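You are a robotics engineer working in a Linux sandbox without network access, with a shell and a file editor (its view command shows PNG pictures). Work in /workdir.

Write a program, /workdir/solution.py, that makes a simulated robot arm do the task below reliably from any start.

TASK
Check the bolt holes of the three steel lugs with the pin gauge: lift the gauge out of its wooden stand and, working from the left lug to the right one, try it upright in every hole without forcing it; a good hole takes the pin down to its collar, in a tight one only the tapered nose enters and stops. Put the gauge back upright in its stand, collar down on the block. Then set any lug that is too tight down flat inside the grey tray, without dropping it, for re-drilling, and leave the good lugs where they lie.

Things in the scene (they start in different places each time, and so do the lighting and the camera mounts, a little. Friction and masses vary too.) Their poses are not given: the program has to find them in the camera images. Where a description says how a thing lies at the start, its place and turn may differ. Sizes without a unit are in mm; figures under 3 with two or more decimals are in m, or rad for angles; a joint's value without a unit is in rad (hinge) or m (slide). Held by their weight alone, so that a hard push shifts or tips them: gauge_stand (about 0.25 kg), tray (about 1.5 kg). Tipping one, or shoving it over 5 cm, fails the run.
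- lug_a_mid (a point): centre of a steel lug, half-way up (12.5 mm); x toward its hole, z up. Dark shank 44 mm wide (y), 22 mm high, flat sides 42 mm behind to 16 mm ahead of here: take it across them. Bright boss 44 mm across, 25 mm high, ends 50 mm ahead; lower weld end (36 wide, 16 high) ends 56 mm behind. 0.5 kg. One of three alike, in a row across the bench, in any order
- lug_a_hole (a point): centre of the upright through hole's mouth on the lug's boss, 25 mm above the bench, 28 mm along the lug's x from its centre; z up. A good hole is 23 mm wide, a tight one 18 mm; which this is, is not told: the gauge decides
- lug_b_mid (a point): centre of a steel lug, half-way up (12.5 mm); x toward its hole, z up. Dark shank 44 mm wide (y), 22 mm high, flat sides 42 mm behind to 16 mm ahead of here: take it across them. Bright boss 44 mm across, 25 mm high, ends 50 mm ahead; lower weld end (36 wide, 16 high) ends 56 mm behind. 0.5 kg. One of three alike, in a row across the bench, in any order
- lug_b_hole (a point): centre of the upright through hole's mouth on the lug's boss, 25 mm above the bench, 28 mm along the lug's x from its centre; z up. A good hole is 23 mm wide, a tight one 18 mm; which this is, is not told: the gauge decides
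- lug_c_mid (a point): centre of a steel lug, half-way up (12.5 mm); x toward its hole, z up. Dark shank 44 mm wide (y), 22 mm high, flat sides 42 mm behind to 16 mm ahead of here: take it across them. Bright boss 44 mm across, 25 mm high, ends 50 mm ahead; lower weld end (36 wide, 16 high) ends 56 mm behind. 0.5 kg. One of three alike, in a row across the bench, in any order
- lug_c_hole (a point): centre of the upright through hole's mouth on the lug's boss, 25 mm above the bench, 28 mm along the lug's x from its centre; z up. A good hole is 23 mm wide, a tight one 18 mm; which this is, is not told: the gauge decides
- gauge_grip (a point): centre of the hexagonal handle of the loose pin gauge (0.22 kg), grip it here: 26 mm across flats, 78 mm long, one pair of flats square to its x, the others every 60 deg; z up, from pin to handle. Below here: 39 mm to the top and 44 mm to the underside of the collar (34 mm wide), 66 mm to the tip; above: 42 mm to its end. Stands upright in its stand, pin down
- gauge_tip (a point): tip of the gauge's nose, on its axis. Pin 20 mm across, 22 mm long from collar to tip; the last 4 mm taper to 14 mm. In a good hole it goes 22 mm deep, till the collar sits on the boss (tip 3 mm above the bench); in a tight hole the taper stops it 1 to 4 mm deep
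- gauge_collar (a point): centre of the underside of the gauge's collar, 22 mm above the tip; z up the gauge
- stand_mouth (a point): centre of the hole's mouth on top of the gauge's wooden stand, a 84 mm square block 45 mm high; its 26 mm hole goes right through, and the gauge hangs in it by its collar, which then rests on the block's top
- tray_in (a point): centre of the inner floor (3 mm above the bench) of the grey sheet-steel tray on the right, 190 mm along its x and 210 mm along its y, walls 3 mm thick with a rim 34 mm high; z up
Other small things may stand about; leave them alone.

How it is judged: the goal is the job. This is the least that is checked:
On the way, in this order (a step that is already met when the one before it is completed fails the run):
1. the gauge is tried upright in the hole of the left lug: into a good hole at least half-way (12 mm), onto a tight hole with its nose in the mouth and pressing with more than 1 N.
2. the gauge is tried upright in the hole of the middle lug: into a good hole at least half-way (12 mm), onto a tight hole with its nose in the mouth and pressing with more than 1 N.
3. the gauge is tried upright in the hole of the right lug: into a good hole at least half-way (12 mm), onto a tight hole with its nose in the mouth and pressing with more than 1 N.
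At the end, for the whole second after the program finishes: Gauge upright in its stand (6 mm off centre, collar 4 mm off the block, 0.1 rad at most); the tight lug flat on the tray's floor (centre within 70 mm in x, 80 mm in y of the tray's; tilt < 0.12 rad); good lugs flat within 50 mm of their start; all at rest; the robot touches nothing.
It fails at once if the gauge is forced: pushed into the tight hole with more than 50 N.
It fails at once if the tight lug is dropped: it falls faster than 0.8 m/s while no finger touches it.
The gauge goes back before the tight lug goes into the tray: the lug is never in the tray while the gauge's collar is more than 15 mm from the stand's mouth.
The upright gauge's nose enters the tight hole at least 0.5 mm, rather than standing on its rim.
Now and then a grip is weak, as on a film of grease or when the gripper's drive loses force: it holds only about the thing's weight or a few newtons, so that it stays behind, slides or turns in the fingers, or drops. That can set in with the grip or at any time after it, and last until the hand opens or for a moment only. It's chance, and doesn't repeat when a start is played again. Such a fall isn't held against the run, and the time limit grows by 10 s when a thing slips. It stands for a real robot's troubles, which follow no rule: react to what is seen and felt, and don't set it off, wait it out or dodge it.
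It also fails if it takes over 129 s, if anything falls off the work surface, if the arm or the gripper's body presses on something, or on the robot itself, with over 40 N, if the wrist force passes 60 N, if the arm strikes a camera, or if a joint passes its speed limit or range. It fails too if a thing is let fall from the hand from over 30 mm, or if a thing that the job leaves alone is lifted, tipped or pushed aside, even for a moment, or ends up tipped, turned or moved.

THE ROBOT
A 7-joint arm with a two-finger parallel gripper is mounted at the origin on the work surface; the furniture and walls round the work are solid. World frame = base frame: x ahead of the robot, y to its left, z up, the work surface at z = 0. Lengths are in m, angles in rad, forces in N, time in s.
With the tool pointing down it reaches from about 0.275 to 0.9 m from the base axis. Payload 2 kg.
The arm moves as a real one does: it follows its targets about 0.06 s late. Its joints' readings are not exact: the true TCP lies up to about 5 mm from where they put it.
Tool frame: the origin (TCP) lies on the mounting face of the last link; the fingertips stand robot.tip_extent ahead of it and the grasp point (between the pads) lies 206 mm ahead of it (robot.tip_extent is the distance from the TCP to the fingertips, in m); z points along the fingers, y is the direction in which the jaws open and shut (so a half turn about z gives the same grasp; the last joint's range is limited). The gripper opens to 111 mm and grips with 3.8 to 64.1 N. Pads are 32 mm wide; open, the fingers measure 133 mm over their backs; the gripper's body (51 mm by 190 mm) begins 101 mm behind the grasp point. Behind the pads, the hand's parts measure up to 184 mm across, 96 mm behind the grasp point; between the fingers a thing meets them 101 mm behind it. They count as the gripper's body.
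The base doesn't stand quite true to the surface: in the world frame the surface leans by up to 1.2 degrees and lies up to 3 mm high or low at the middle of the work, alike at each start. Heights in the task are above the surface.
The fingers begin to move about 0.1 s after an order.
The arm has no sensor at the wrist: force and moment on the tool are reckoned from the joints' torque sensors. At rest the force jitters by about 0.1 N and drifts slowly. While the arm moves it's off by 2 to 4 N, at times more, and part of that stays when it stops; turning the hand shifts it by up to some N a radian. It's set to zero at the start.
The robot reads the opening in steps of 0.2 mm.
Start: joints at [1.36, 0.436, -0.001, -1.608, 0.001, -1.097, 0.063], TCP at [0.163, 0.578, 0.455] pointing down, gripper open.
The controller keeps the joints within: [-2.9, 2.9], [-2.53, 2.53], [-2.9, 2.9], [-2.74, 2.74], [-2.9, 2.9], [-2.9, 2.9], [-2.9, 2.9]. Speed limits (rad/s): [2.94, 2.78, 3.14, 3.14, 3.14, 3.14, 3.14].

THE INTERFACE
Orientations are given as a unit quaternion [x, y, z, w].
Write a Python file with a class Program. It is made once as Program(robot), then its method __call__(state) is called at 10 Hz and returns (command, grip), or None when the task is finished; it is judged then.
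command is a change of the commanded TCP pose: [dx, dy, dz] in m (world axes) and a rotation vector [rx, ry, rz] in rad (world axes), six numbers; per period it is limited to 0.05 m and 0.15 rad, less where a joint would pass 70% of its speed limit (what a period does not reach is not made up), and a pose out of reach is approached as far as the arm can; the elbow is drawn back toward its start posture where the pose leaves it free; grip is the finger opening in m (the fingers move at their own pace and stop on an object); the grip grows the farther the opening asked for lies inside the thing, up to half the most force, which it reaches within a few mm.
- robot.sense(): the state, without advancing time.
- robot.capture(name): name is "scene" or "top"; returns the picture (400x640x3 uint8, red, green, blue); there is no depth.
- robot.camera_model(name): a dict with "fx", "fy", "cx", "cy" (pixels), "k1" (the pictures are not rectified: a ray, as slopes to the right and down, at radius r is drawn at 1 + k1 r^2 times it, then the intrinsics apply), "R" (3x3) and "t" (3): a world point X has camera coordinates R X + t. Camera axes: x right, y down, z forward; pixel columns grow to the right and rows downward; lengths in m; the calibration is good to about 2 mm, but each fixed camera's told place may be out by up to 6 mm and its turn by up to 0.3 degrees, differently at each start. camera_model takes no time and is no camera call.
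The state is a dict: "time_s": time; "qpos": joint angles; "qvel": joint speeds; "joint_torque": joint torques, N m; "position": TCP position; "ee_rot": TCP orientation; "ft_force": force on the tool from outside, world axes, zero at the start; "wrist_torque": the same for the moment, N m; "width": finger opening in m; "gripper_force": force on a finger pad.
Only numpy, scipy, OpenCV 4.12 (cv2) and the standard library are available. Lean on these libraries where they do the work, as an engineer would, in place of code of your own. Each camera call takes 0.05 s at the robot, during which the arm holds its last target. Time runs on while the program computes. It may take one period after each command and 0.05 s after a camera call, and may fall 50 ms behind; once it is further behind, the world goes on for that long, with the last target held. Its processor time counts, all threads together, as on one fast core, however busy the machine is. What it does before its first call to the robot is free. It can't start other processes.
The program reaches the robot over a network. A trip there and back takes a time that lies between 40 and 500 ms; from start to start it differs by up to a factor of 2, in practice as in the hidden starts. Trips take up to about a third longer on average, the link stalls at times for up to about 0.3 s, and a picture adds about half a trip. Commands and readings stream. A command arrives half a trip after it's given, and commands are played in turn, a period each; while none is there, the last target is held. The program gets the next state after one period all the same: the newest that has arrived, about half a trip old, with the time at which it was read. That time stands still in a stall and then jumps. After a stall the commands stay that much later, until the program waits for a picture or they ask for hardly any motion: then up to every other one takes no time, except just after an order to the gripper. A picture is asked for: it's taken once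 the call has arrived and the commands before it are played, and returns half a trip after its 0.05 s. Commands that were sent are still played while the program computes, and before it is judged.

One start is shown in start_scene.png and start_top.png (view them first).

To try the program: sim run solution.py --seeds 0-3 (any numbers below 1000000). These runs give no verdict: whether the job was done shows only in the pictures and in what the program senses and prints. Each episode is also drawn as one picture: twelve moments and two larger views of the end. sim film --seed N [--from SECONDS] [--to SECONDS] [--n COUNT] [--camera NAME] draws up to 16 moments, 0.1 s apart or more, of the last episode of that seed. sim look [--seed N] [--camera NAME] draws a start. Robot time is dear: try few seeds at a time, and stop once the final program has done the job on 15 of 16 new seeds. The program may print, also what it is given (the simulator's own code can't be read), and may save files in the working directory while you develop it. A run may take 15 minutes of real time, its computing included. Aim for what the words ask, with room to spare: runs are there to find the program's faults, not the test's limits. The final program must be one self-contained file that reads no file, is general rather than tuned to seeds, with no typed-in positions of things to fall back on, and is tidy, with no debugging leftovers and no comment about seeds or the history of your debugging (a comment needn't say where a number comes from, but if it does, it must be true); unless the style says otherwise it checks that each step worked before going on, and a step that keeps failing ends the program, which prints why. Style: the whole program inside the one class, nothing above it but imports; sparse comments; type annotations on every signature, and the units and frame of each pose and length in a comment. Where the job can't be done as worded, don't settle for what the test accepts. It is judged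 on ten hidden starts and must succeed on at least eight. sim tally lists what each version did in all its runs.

```bash
cd /workdir; ls -la; sim --help; nproc; python3 -c "import cv2,scipy,numpy;print(cv2.__version__,scipy.__version__,numpy.__version__)"
```

View /workdir/start_scene.png

View /workdir/start_top.png

```text
total 700
drwxr-xr-x  3 agent agent   4096 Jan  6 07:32 .
drwxr-xr-x 23 root  root    4096 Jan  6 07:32 ..
drwxr-xr-x  2 agent agent   4096 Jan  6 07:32 pics
-rw-r--r--  1 agent agent 364221 Jan  1  1970 start_scene.png
-rw-r--r--  1 agent agent 337414 Jan  1  1970 start_top.png
usage: sim [-h] {run,look,film,tally} ...

positional arguments:
  {run,look,film,tally}

options:
  -h, --help            show this help message and exit
4
4.12.0 1.16.1 2.3.5
```

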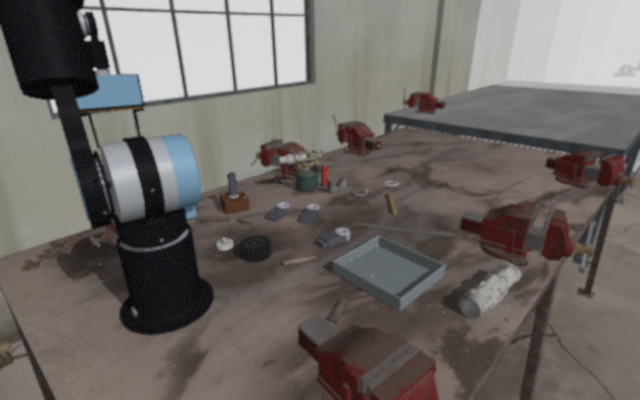

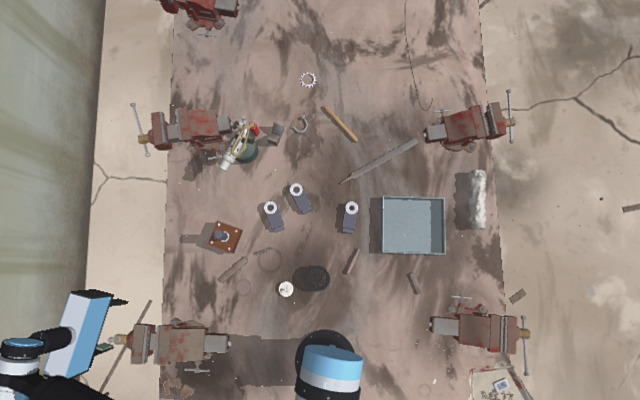

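```bash
cd /workdir; for c in run look film tally; do sim $c --help; done; ls pics; sim tally; python3 -c "
import cv2
a=cv2.imread('start_top.png')[160:300,170:460];b=cv2.imread('start_scene.png')[160:320,190:480]
import numpy as np
cv2.imwrite('z.png',cv2.resize(np.vstack([a,b]),None,fx=4,fy=4,interpolation=cv2.INTER_CUBIC))"
```

View /workdir/z.png

```text
usage: sim run [-h] [--seeds SEEDS] [--film] program

positional arguments:
  program

options:
  -h, --help     show this help message and exit
  --seeds SEEDS
  --film
usage: sim look [-h] [--seed SEED] [--camera CAMERA]

options:
  -h, --help       show this help message and exit
  --seed SEED
  --camera CAMERA
usage: sim film [-h] [--seed SEED] [--from START] [--to STOP] [--n N]
                [--camera CAMERA]

options:
  -h, --help       show this help message and exit
  --seed SEED
  --from START
  --to STOP
  --n N
  --camera CAMERA
usage: sim tally [-h] [program]

positional arguments:
  program

options:
  -h, --help  show this help message and exit
no runs yet
```

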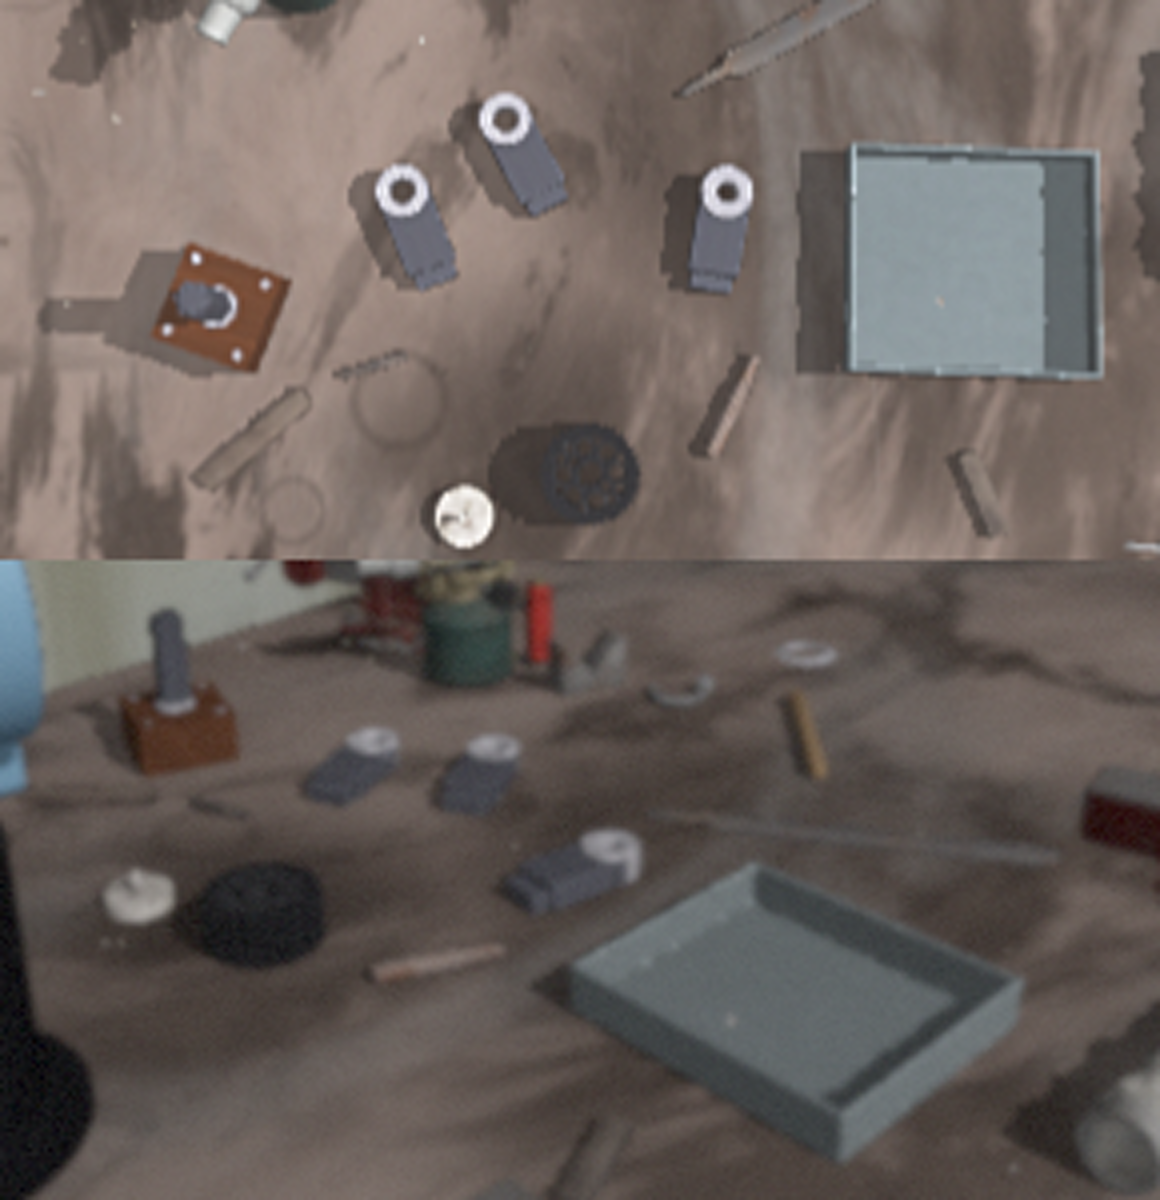

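```bash
cd /workdir; time sim look --seed 1 --camera top; sim look --seed 2; ls pics
cat > probe0.py <<'E'
import numpy as np, cv2, pickle
class Program:
    def __init__(s, robot):
        s.r=robot
        print([a for a in dir(robot) if not a.startswith('_')], robot.tip_extent)
        st=robot.sense(); print(st)
        d={n:(robot.camera_model(n),[robot.capture(n) for _ in range(3)]) for n in ('top','scene')}
        for n in d: print(n,d[n][0])
        print(robot.sense()['time_s'])
        import os,glob
        pickle.dump(d,open('/workdir/d0_%d.pkl'%len(glob.glob('/workdir/d0_*')),'wb'))
    def __call__(s,st): return None
E
time sim run probe0.py --seeds 0; ls . pics
```

```text
picture: /workdir/pics/look_1.png
picture: /workdir/pics/look_2.png
look_1.png
look_2.png
seed 0: ran (4.81 s)
  peaks (forces smoothed over 0.04 s; joint_speed as a share of its limit): {'wrist_N': 0.02, 'joint_speed': 0.0}
  printed:
    ['MotionError', 'camera_model', 'capture', 'sense', 'tip_extent'] 0.217
    {'time_s': 0.0, 'qpos': array([ 1.36037396e+00,  4.36983719e-01, -1.11621739e-03, -1.60822509e+00,
            7.09987925e-04, -1.09711312e+00,  6.30192170e-02]), 'qvel': array([-6.77020379e-04, -3.02668754e-04, -4.95811623e-04,  2.22573673e-04,
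            4.52713359e-04,  7.95161747e-04, -8.32930253e-06]), 'joint_torque': array([ 6.01176525e-01, -4.01411410e+01, -1.92302164e+00,  1.50126296e+01,
           -6.63713631e-01, -7.23833221e-02,  7.73286614e-03]), 'position': array([0.16276651, 0.57761243, 0.45504401]), 'ee_rot': array([ 7.97286746e-01,  6.03600617e-01, -3.28115210e-04,  1.77565627e-04]), 'ft_force': array([0., 0., 0.]), 'wrist_torque': array([-0.00348258, -0.00225266, -0.00523835]), 'gripper_force': 0.0, 'width': 0.11120000000000001}
    top {'fx': 406.2008826417772, 'fy': 406.2008826417772, 'cx': 321.4740178947665, 'cy': 201.07616101359807, 'k1': -0.018204094359016213, 'R': array([[ 2.70718081e-03, -9.99921775e-01, -1.22112505e-02],
           [-9.87507861e-01, -7.49319079e-04, -1.57567963e-01],
           [ 1.57546487e-01,  1.24852709e-02, -9.87432642e-01]]), 't': array([0.02631407, 0.5295257 , 1.31333051])}
    scene {'fx': 378.74887467037075, 'fy': 378.74887467037075, 'cx': 320.68880797308174, 'cy': 199.5289868809501, 'k1': 0.03187842533079849, 'R': array([[ 0.70331308, -0.71025048, -0.029916  ],
           [-0.2832923 , -0.24143137, -0.92814674],
           [ 0.651994  ,  0.66125271, -0.37101033]]), 't': array([-0.35112263,  0.21558558,  0.8874762 ])}
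    3.325
1 run
.:
d0_0.pkl
pics
probe0.py
start_scene.png
start_top.png
z.png

pics:
look_1.png
look_2.png

real	0m5.241s
user	0m0.029s
sys	0m0.003s

real	0m12.805s
user	0m0.027s
sys	0m0.008s
```

View /workdir/pics/look_1.png

View /workdir/pics/look_2.png

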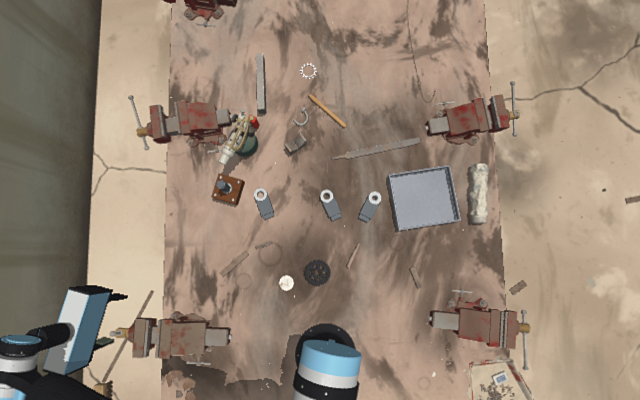

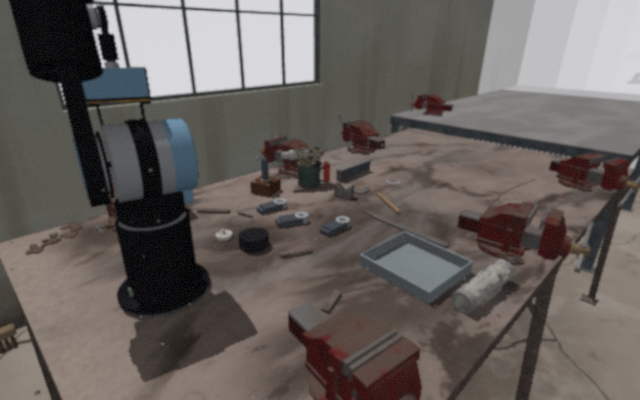

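```bash
cd /workdir; mkdir -p data; mv d0_0.pkl data/; cat > probe0.py <<'E'
import numpy as np, cv2, pickle, hashlib
class Program:
    def __init__(s, robot):
        d={n:(robot.camera_model(n),[robot.capture(n)]) for n in ('top','scene')}
        h=hashlib.md5(d['top'][0]['t'].tobytes()).hexdigest()[:6]
        print(h, robot.sense()['time_s'], [(round(d[n][0]['fx'],1),round(d[n][0]['k1'],3),(-d[n][0]['R'].T@d[n][0]['t']).round(3)) for n in d])
        pickle.dump(d,open('/workdir/data/s_%s.pkl'%h,'wb'))
    def __call__(s,st): return None
E
sim run probe0.py --seeds 1-11 | grep -v -e peaks -e printed; ls data
```

```text
seed 1: ran (2.05 s)
    44dced 0.6 [(406.2, -0.018, array([ 0.316, -0.   ,  1.376])), (378.7, 0.032, array([-0.254, -0.766,  0.522]))]
seed 2: ran (2.51 s)
    fd4846 1.0333 [(406.2, -0.018, array([ 0.302, -0.008,  1.404])), (378.7, 0.032, array([-0.275, -0.785,  0.527]))]
seed 3: ran (2.44 s)
    49ca51 0.9417 [(406.2, -0.018, array([ 0.317, -0.009,  1.4  ])), (378.7, 0.032, array([-0.266, -0.773,  0.532]))]
seed 4: ran (2.28 s)
    84f267 0.8583 [(406.2, -0.018, array([ 0.318, -0.002,  1.373])), (378.7, 0.032, array([-0.26 , -0.762,  0.544]))]
seed 5: ran (2.37 s)
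    34de3d 0.9333 [(406.2, -0.018, array([ 0.292, -0.002,  1.402])), (378.7, 0.032, array([-0.264, -0.757,  0.521]))]
seed 6: ran (2.11 s)
    d21804 0.7 [(406.2, -0.018, array([ 0.3  , -0.021,  1.403])), (378.7, 0.032, array([-0.253, -0.757,  0.545]))]
seed 7: ran (2.47 s)
    cd4c93 1.0 [(406.2, -0.018, array([0.317, 0.009, 1.373])), (378.7, 0.032, array([-0.284, -0.777,  0.516]))]
seed 8: ran (2.18 s)
    bd63ef 0.775 [(406.2, -0.018, array([0.291, 0.004, 1.394])), (378.7, 0.032, array([-0.286, -0.765,  0.539]))]
seed 9: ran (2.41 s)
    e0ccd8 0.9583 [(406.2, -0.018, array([ 0.29 , -0.007,  1.399])), (378.7, 0.032, array([-0.274, -0.752,  0.52 ]))]
seed 10: ran (2.26 s)
    ba11ca 0.8 [(406.2, -0.018, array([ 0.305, -0.006,  1.406])), (378.7, 0.032, array([-0.284, -0.763,  0.518]))]
seed 11: ran (2.24 s)
    87d1d3 0.7583 [(406.2, -0.018, array([ 0.293, -0.003,  1.373])), (378.7, 0.032, array([-0.284, -0.761,  0.54 ]))]
11 run
d0_0.pkl
s_34de3d.pkl
s_44dced.pkl
s_49ca51.pkl
s_84f267.pkl
s_87d1d3.pkl
s_ba11ca.pkl
s_bd63ef.pkl
s_cd4c93.pkl
s_d21804.pkl
s_e0ccd8.pkl
s_fd4846.pkl
```

```bash
cd /workdir; cat > common.py <<'E'
import pickle,glob,numpy as np,cv2
H='d0_0 s_44dced s_fd4846 s_49ca51 s_84f267 s_34de3d s_d21804 s_cd4c93 s_bd63ef s_e0ccd8 s_ba11ca s_87d1d3'.split()
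D=[pickle.load(open('data/%s.pkl'%h,'rb')) for h in H]
def grid(ims,n): 
    ims=list(ims)
    while len(ims)%n: ims.append(ims[0]*0)
    return np.vstack([np.hstack(ims[i:i+n]) for i in range(0,len(ims),n)])
def save(f,im): cv2.imwrite(f,np.ascontiguousarray(im[...,::-1]) if im.ndim==3 else im)
def up(im,k,i=cv2.INTER_NEAREST): return cv2.resize(im,None,fx=k,fy=k,interpolation=i)
E
python3 -c "
from common import *
save('a.png',grid([up(d['top'][1][0][130:290,180:500],2,2) for d in D],3))
save('b.png',grid([up(d['scene'][1][0][150:310,180:500],2,2) for d in D],3))
save('c.png',np.vstack([up(D[0]['top'][1][0][175:260,200:370],9),up(D[0]['scene'][1][0][165:255,200:370],9)]))
a=np.array(D[0]['top'][1],float);print(a.std(0,ddof=1).mean());a=np.array(D[0]['scene'][1],float);print(a.std(0,ddof=1).mean())"
```

View /workdir/a.png

View /workdir/b.png

View /workdir/c.png

```text
0.5059323987112638
1.500858708801917
```

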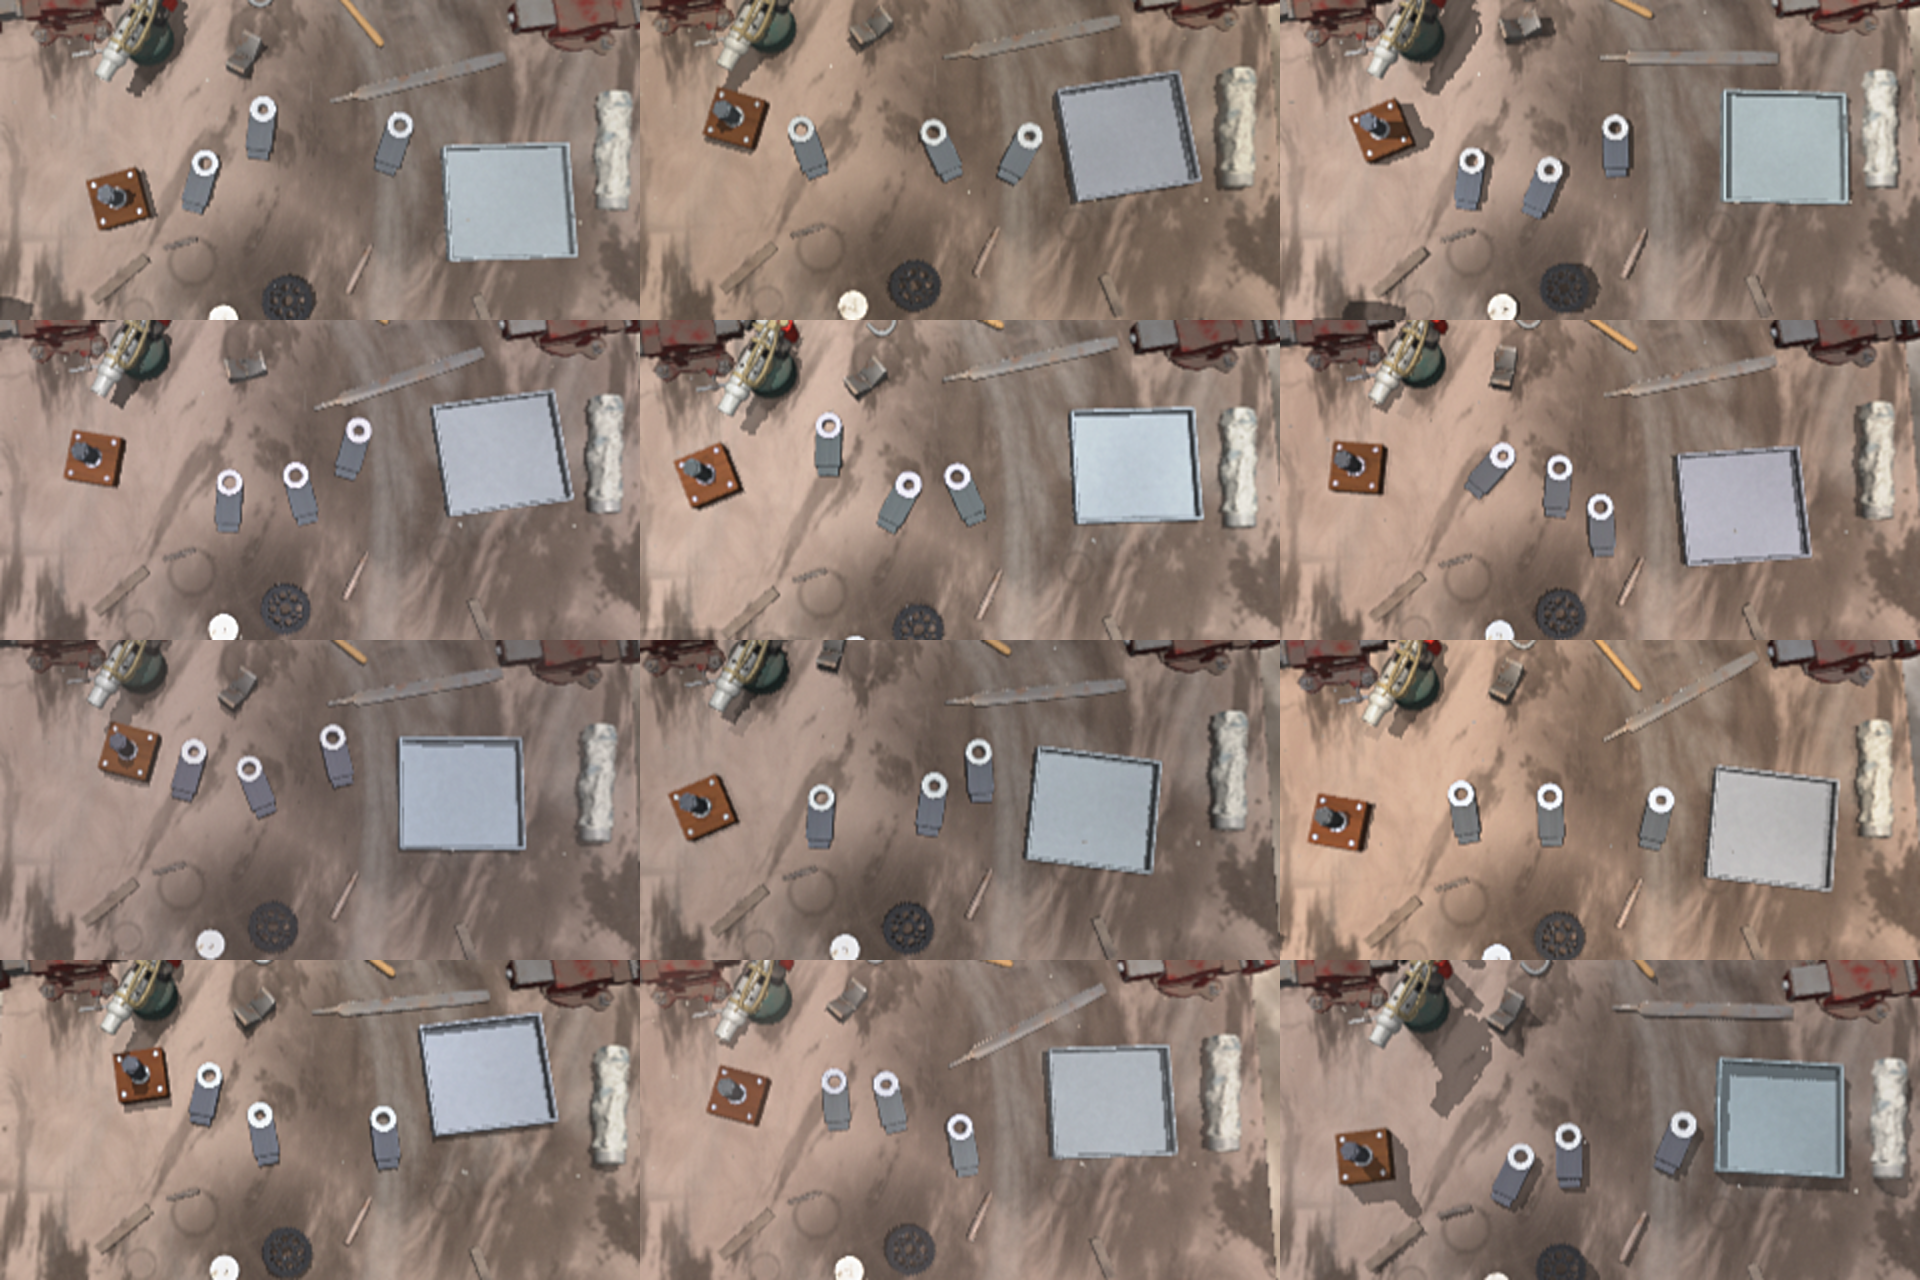

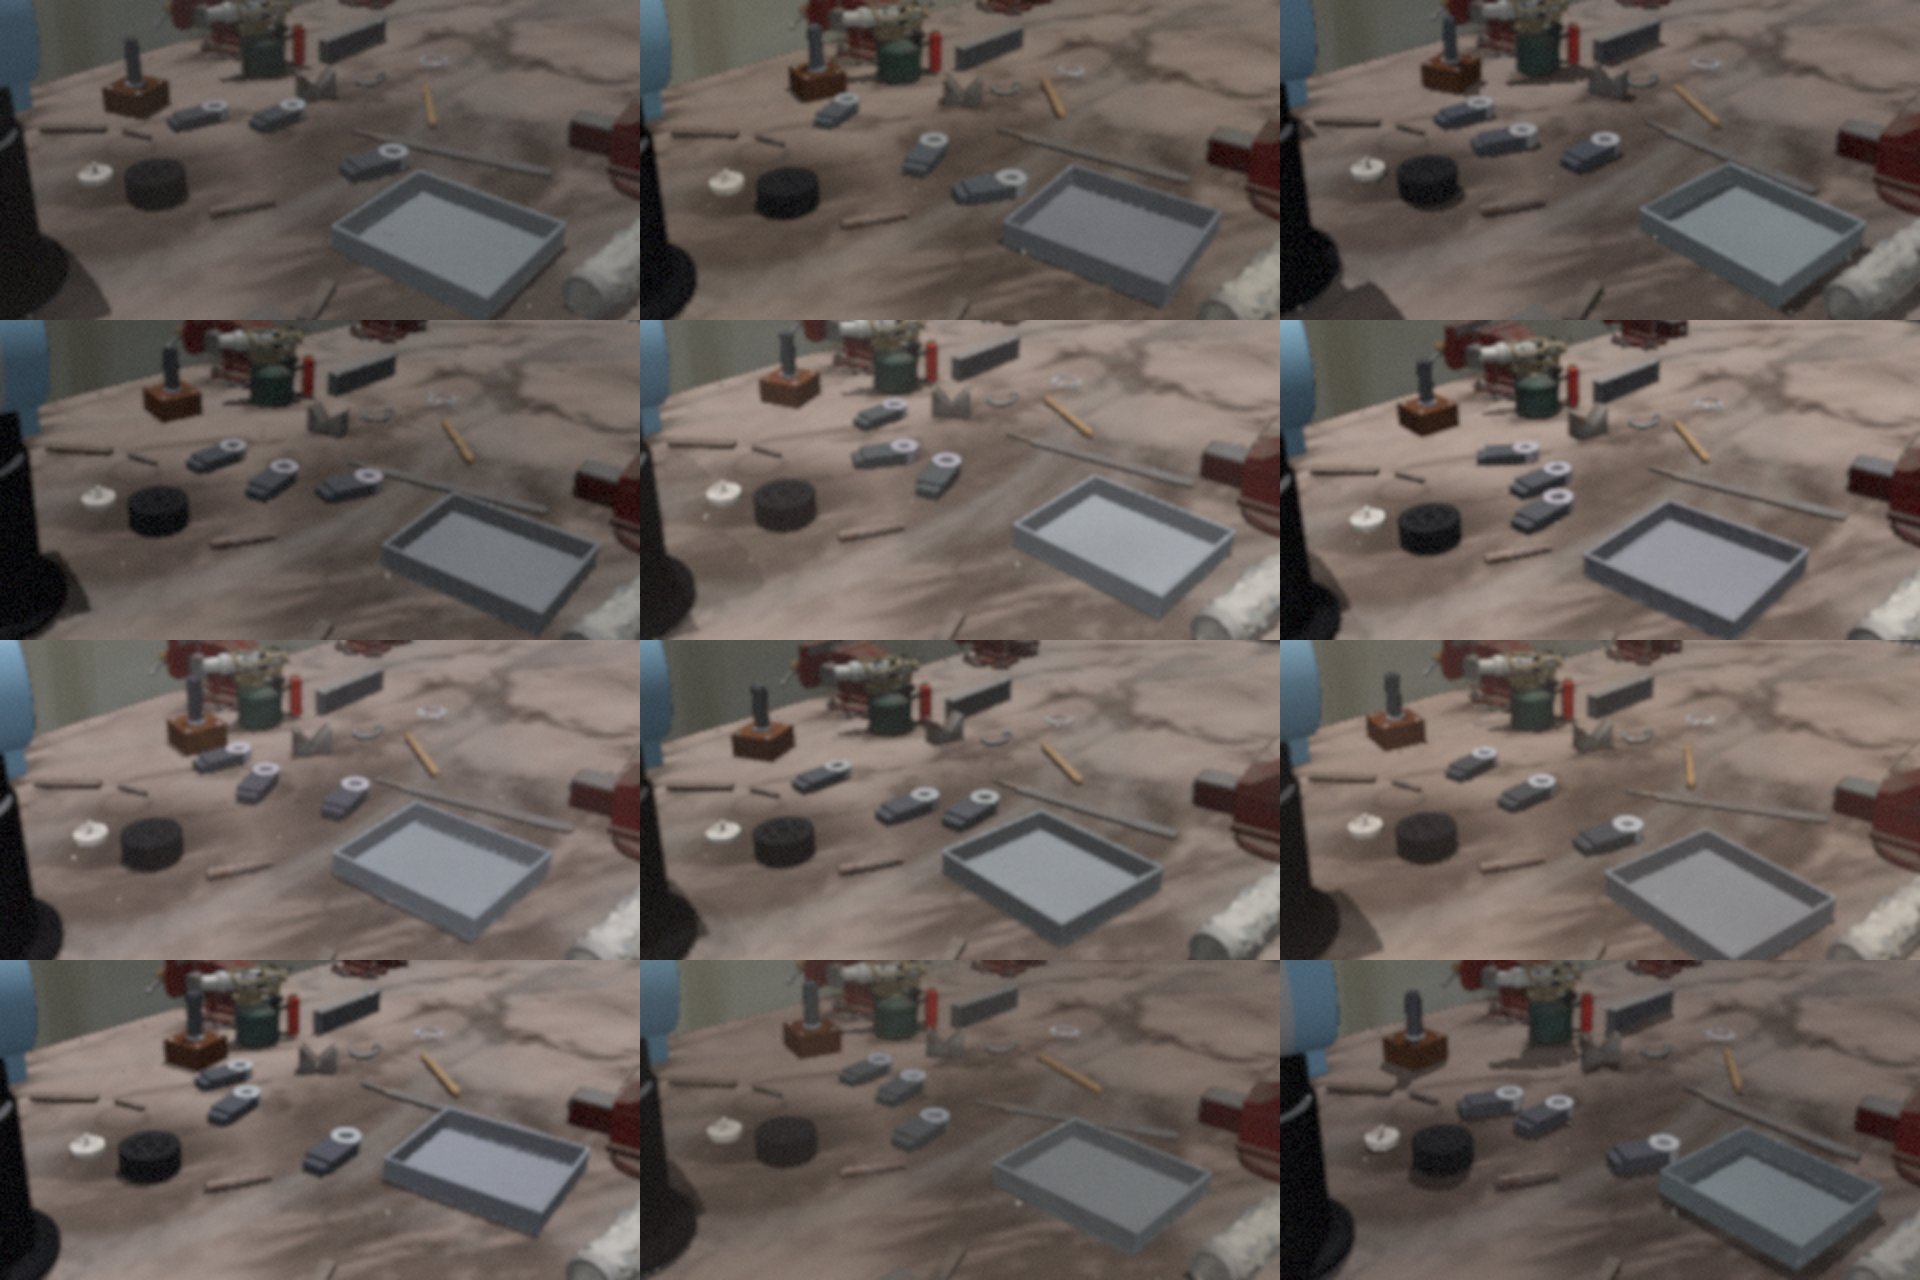

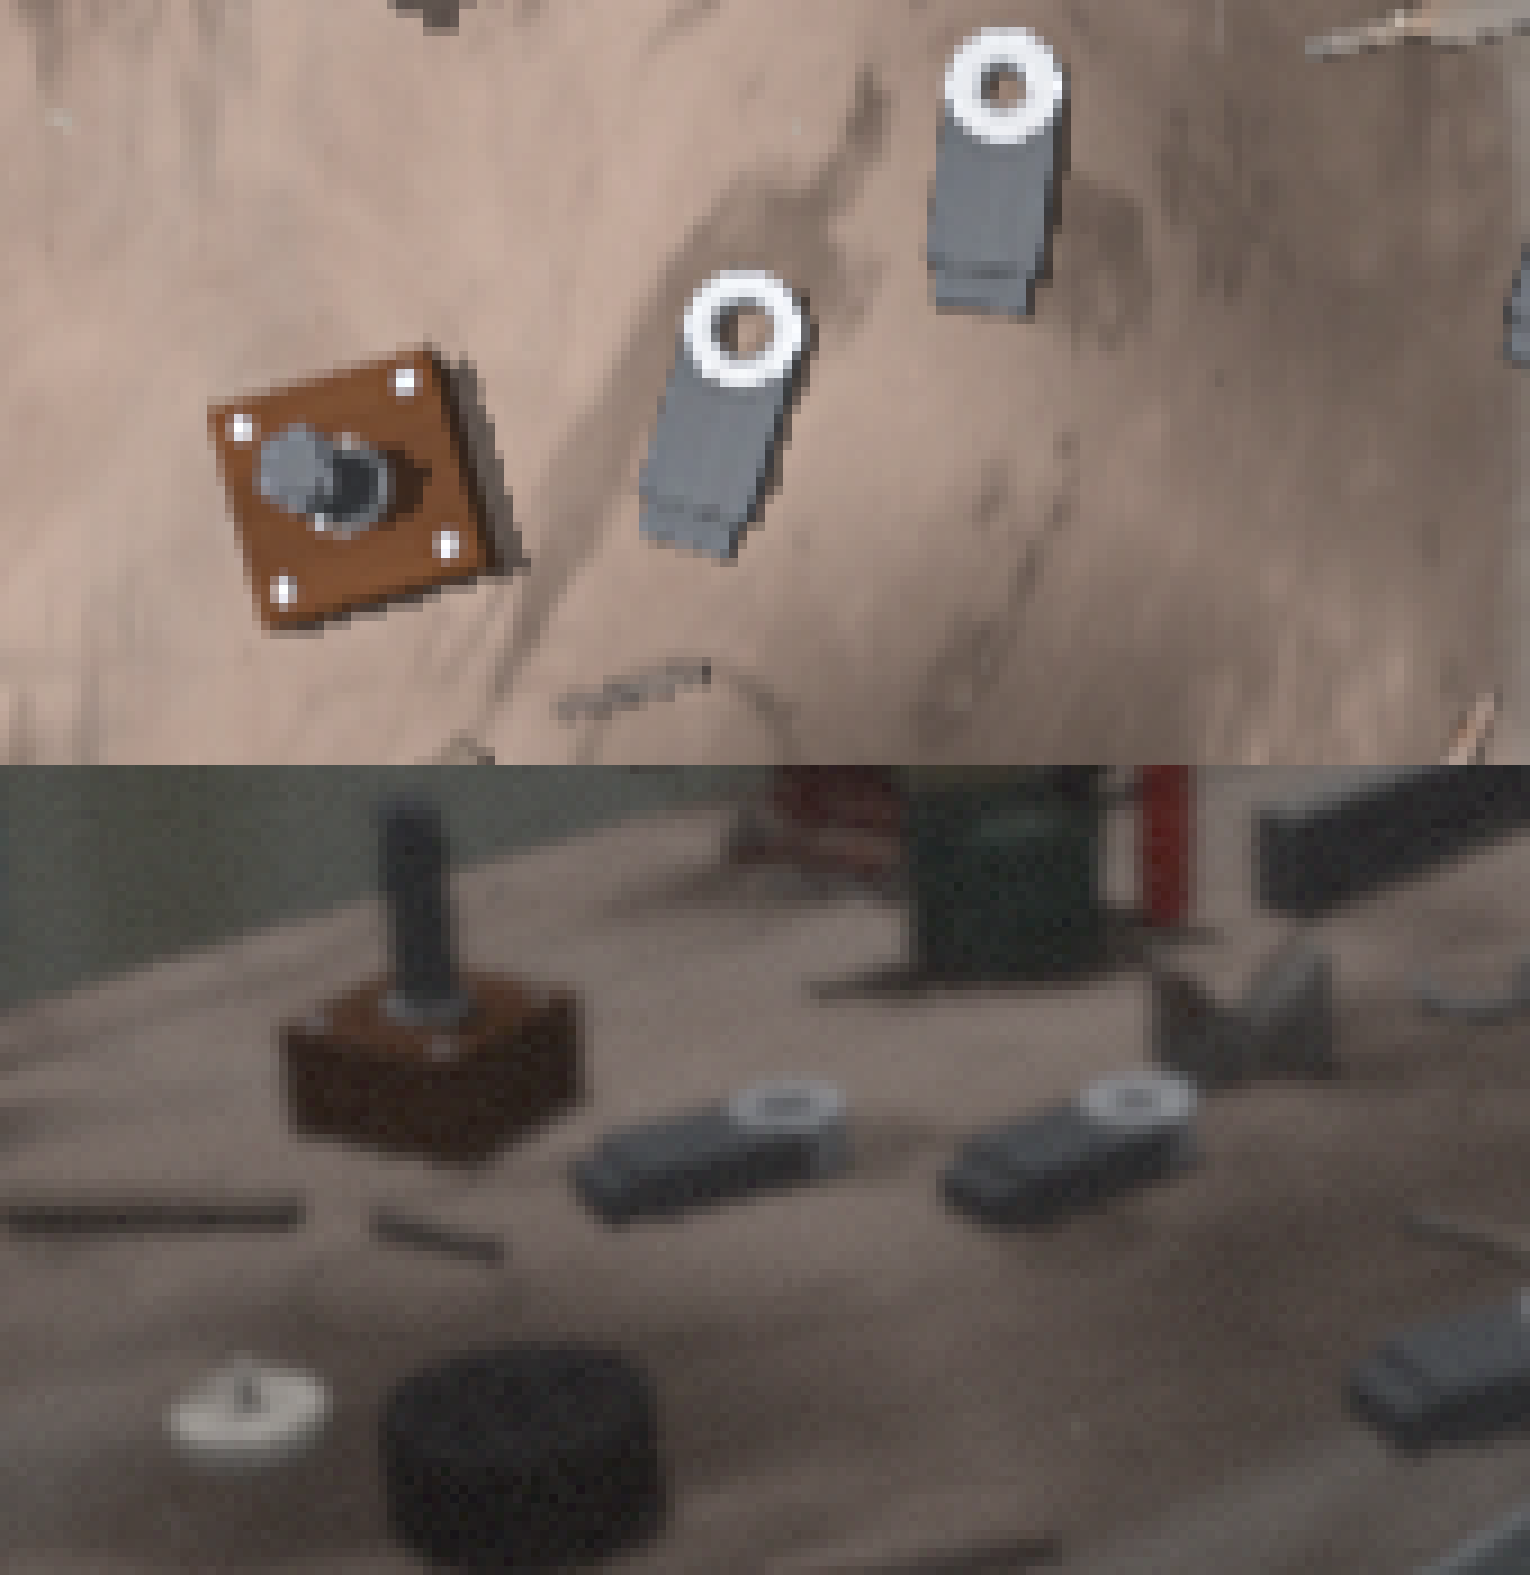

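```bash
cd /workdir; cat > per.py <<'E'
import numpy as np, cv2, time
from scipy.optimize import least_squares
from scipy.spatial.transform import Rotation
def project(cam,P):
    c=np.asarray(P,float)@cam['R'].T+cam['t']; s=c[...,:2]/c[...,2:]
    s=s*(1+cam['k1']*(s*s).sum(-1,keepdims=True))
    return s*[cam['fx'],cam['fy']]+[cam['cx'],cam['cy']]
def eye(cam): return -cam['R'].T@cam['t']
def back(cam,uv,z):
    d=(np.asarray(uv)-[cam['cx'],cam['cy']])/[cam['fx'],cam['fy']]; s=d
    for _ in range(5): s=d/(1+cam['k1']*s@s)
    r=cam['R'].T@[*s,1]; e=eye(cam); return e+r*(z-e[2])/r[2]
def ring(r,z,n=16,x=0,y=0,ph=0):
    a=ph+np.arange(n)*2*np.pi/n; return np.c_[x+r*np.cos(a),y+r*np.sin(a),np.full(n,z)]
def rect(x0,x1,w,z): return np.array([[x0,-w/2,z],[x1,-w/2,z],[x1,w/2,z],[x0,w/2,z]])
def place(layers,p,yaw):
    R=Rotation.from_euler('z',yaw).as_matrix(); return [l@R.T+p for l in layers]
V=np.vstack
def lug(r=.0105):  # origin hole mouth
    return [V([rect(-.084,-.07,.036,-.025),rect(-.084,-.07,.036,-.009)]),rect(-.084,-.07,.036,-.009),
      V([ring(.0222,-.025),ring(.0222,0)]),V([rect(-.07,-.005,.044,-.025),rect(-.07,-.005,.044,-.003)]),rect(-.07,-.005,.044,-.003),ring(.0222,0),ring(r,0)]
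def stand(s=.030): # origin mouth
    return [V([rect(-.042,.042,.084,-.045),rect(-.042,.042,.084,0)]),rect(-.042,.042,.084,0)]+[ring(.004,.001,8,x*s,y*s) for x in(-1,1) for y in (-1,1)]
def gauge(): # origin collar underside
    h=lambda z:ring(.015,z,6,ph=np.pi/6)
    return [V([ring(.017,0),ring(.017,.005)]),ring(.017,.005),V([h(.005),h(.083)]),h(.084)]
def cover(cam,layers,box,blur):
    u0,v0,u1,v1=box; S=2
    U,Vv=np.meshgrid((np.arange((u1-u0)*S)+.5)/S-.5,(np.arange((v1-v0)*S)+.5)/S-.5)
    G=np.stack([U.ravel(),Vv.ravel(),np.ones(U.size)]).astype(np.float32)
    free=np.ones(U.size,np.float32); out=[]
    for l in layers[::-1]:
        p=(project(cam,l)-[u0,v0]).astype(np.float32); p=cv2.convexHull(p)[:,0]
        e=np.roll(p,-1,0)-p; n=np.c_[e[:,1],-e[:,0]]/np.maximum(np.linalg.norm(e,axis=1,keepdims=True),1e-9)
        a=np.clip(.5-S*(np.c_[n,-(n*p).sum(1)]@G).max(0),0,1)
        out.append(a*free); free=free*(1-a)
    out.append(free)
    return np.stack([cv2.resize(cv2.GaussianBlur(o.reshape(U.shape),(0,0),blur*S),(u1-u0,v1-v0),interpolation=cv2.INTER_AREA).ravel() for o in out[::-1]],1)
def fit(cam,img,model,p0,scale,blur,margin=3,bg=None,dbg=None):
    p0=np.array(p0,float); scale=np.array(scale,float)
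    uv=project(cam,V(model(p0))); box=(*(np.floor(uv.min(0)).astype(int)-margin),*(np.ceil(uv.max(0)).astype(int)+margin+1))
    u0,v0,u1,v1=box; I=img[v0:v1,u0:u1].reshape(-1,3).astype(float)
    yy,xx=np.mgrid[-1:1:(v1-v0)*1j,-1:1:(u1-u0)*1j].reshape(2,-1)
    c=cover(cam,model(p0),box,blur)
    m=cv2.dilate((c[:,0]<.5).reshape(v1-v0,-1).astype(np.uint8),cv2.getStructuringElement(2,(2*margin+1,)*2)).ravel()>0
    def res(q):
        c=cover(cam,model(p0+q*scale),box,blur)
        A=np.c_[c,c[:,:1]*np.c_[xx,yy]][m]
        col=np.linalg.solve(A.T@A+1e-4*np.eye(A.shape[1]),A.T@I[m])
        return (A@col-I[m]).ravel()
    r=least_squares(lambda q:res(q-10),np.full(len(p0),10.),diff_step=.005,loss='soft_l1',f_scale=8,max_nfev=12,xtol=1e-3)
    if dbg is not None:
        o=I.copy(); o[m]+=r.fun.reshape(-1,3); dbg.append((I.reshape(v1-v0,-1,3),o.reshape(v1-v0,-1,3)))
    return p0+(r.x-10)*scale,np.sqrt(np.mean(r.fun**2))
X0,Y0,RES=.25,-.55,.003
def ortho(cam,img,z):
    x,y=np.meshgrid(np.arange(X0,.8,RES),np.arange(Y0,.55,RES),indexing='ij')
    uv=project(cam,np.stack([x,y,np.full_like(x,z)],-1)).astype(np.float32)
    return cv2.remap(img,uv,None,cv2.INTER_LINEAR).astype(np.float32)
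def search(maps,templ,reach,yaws,n=1):
    k=int(reach/RES); x,y=np.mgrid[-k:k+1,-k:k+1]*RES
    S=[]
    for a in yaws:
        T=templ(x*np.cos(a)+y*np.sin(a),-x*np.sin(a)+y*np.cos(a))
        S.append(sum(cv2.filter2D(m,-1,t.astype(np.float32)) for m,t in zip(maps,T)))
    S=np.array(S); best=S.max(0); out=[]
    for _ in range(n):
        i,j=np.unravel_index(best.argmax(),best.shape)
        out.append((X0+i*RES,Y0+j*RES,yaws[S[:,i,j].argmax()],best[i,j])); cv2.circle(best,(int(j),int(i)),14,-9,-1)
    return np.array(out)
def contrast(a,b): b=b&~a; return a/a.sum()-b/b.sum()
def box(x,y,l,w): return (abs(x)<l/2)&(abs(y)<w/2)
def warmth(o): return (o[...,0]-o[...,2])/(o[...,0]+o[...,2]+1)
def coarse(cam,img):
    o=ortho(cam,img,.045); wood=((warmth(o)>.25)&(o[...,1]>1.15*o[...,2])).astype(np.float32)
    st=search([wood],lambda x,y:[contrast(box(x,y,.084,.084),box(x,y,.11,.11))],.08,np.radians(np.arange(0,90,6)),2)
    o=ortho(cam,img,.025); grey=np.clip((.09-warmth(o))/.06,0,1)
    tr=search([grey],lambda x,y:[contrast(box(x,y,.196,.216),box(x,y,.23,.25))],.17,np.radians(np.arange(-90,90,5)),1)
    b=o.min(2); b/=np.percentile(b,99.7)
    def T(x,y):
        r=np.hypot(x,y); boss=(r>.012)&(r<.021); sh=box(x+.052,y,.06,.042)
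        return [.5*contrast(boss,r<.008)+.5*contrast(boss,(r>.024)&(r<.03)),.4*contrast(sh,box(x+.052,y,.08,.064)&(r>.024))]
    lg=search([b,grey],T,.1,np.radians(np.arange(0,360,10)),4)
    return st,tr,lg
if __name__=='__main__':
    from common import *
    np.set_printoptions(precision=4,suppress=True,linewidth=170)
    T=[];out=[]
    for d in D:
        cam,(img,*_)=d['top']; t=time.process_time()
        st,tr,lg=coarse(cam,img); t1=time.process_time()-t
        print('coarse',st[:,3],tr[0],lg[:,3],round(t1,2)); dbg=[];pts=[];L=[]
        for l in lg[:3][np.argsort(-lg[:3,1])]:
            p,e=fit(cam,img,lambda p:place(lug(p[3]),[*p[:2],.025],p[2]),[*l[:3],.01],[.001,.001,.02,.001],.4,dbg=dbg); print('  lug',p,round(e,1)); L.append(p)
        s=st[0]
        p,e=fit(cam,img,lambda p:place(stand(p[3]),[*p[:2],.045],p[2])+place(gauge(),[*p[4:6],.045],p[6]),[*s[:3],.03,*s[:2],s[2]],[.001,.001,.02,.001,.001,.001,.1],.4,dbg=dbg)
        print('  stand',p,(p[4:6]-p[:2])*1e3,np.degrees(p[6]-p[2])%60,round(e,1),round(time.process_time()-t,2))
        out.append((L,p,tr[0]))
        for a,b in dbg:
            c=np.zeros((44,88,3)); c[:a.shape[0],:a.shape[1]]=a[:44,:44]; c[:a.shape[0],44:44+a.shape[1]]=b[:44,:44]; T.append(c)
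    pickle.dump(out,open('top.pkl','wb'))
    save('a.png',up(grid(T[:24],4).clip(0,255).astype(np.uint8),5))
E
OMP_NUM_THREADS=1 python3 per.py
```

View /workdir/a.png

```text
coarse [0.6075 0.2767] [ 0.436  -0.349   0.      0.8591] [0.8104 0.7643 0.7265 0.3455] 0.44
  lug [0.4981 0.1602 6.0217 0.0124] 13.2
  lug [0.5912 0.0634 6.1811 0.0096] 13.5
  lug [ 0.5636 -0.1692  5.9637  0.012 ] 10.6
  stand [0.4366 0.3031 0.2879 0.0312 0.4362 0.3029 0.6127] [-0.476  -0.1863] 18.606471259521253 16.2 0.65
coarse [0.5624 0.2561] [ 0.505  -0.331   0.1745  0.9184] [0.9295 0.8623 0.654  0.3543] 0.46
  lug [0.5261 0.2168 0.3182 0.0129] 13.8
  lug [ 0.5158 -0.0062  0.3961  0.0118] 10.8
  lug [ 0.5062 -0.1683  5.7728  0.0095] 10.9
  stand [0.5383 0.3165 1.267  0.0357 0.5438 0.3249 1.2419] [5.5352 8.4128] 58.56392397823938 22.7 0.7
coarse [0.547  0.2794] [ 0.499  -0.361  -0.0873  0.8972] [0.9266 0.8747 0.8659 0.3429] 0.47
  lug [0.4915 0.1747 6.1304 0.0115] 15.7
  lug [0.4709 0.0416 5.8693 0.0091] 13.6
  lug [ 0.5407 -0.0736 -0.0248  0.0111] 13.6
  stand [0.5458 0.328  0.3709 0.0313 0.5459 0.327  0.4592] [ 0.0681 -0.9904] 5.060667018378149 19.6 0.69
coarse [0.5568 0.2954] [ 0.526  -0.358   0.0873  0.8355] [0.8539 0.8496 0.696  0.3685] 0.48
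  lug [ 0.4805  0.1082 -0.0448  0.0128] 12.7
  lug [ 0.4909 -0.0052  0.2407  0.0124] 10.0
  lug [ 0.5672 -0.1147  5.9772  0.0095] 8.4
  stand [0.5191 0.3286 1.3905 0.025  0.5244 0.3392 0.9069] [ 5.3132 10.622 ] 32.29397835728962 24.0 0.7
coarse [0.5709 0.2939] [ 0.52   -0.349   0.      0.9015] [0.9142 0.9136 0.6601 0.3733] 0.47
  lug [ 0.6059  0.1645 -0.0346  0.0125] 15.4
  lug [0.5    0.0318 5.763  0.0095] 11.4
  lug [ 0.5111 -0.0501  0.3855  0.0118] 8.2
  stand [0.5254 0.367  0.3704 0.0311 0.5247 0.3664 0.5655] [-0.7212 -0.5814] 11.177293046938457 9.2 0.65
coarse [0.5757 0.3163] [ 0.442  -0.292   0.0873  0.9283] [0.9012 0.9003 0.8176 0.3899] 0.49
  lug [0.5381 0.117  5.5446 0.0102] 10.3
  lug [0.5147 0.0194 6.1697 0.0119] 12.8
  lug [ 0.4455 -0.0493  0.0128  0.0122] 13.0
  stand [0.5213 0.3661 1.4814 0.0311 0.5203 0.3656 1.3045] [-0.9494 -0.4761] 49.8657747585319 10.5 0.64
coarse [0.6293 0.2763] [ 0.499  -0.301   0.      0.7574] [0.8433 0.7765 0.7617 0.325 ] 0.48
  lug [0.5614 0.1627 6.0399 0.0102] 9.8
  lug [0.5335 0.066  0.3836 0.0124] 9.1
  lug [ 0.5912 -0.0771  0.2414  0.012 ] 8.4
  stand [0.5566 0.2729 1.3371 0.0311 0.5565 0.2724 1.5711] [-0.1525 -0.4808] 13.40751647651754 12.0 0.71
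coarse [0.5968 0.2972] [ 0.46   -0.292  -0.1745  0.8696] [0.8946 0.8723 0.7602 0.3707] 0.48
  lug [ 0.4863  0.1627 -0.0682  0.0128] 11.1
  lug [ 0.5042 -0.0267  6.1156  0.0103] 9.6
  lug [ 0.5601 -0.1025  0.0436  0.0121] 10.2
  stand [0.4712 0.3575 0.4019 0.0313 0.4706 0.3574 0.7561] [-0.5944 -0.1472] 20.293742908674734 8.2 0.74
Traceback (most recent call last):
  File "/workdir/per.py", line 100, in <module>
    c=np.zeros((44,88,3)); c[:a.shape[0],:a.shape[1]]=a[:44,:44]; c[:a.shape[0],44:44+a.shape[1]]=b[:44,:44]; T.append(c)
                           ~^^^^^^^^^^^^^^^^^^^^^^^^^
ValueError: could not broadcast input array from shape (43,44,3) into shape (43,45,3)
```

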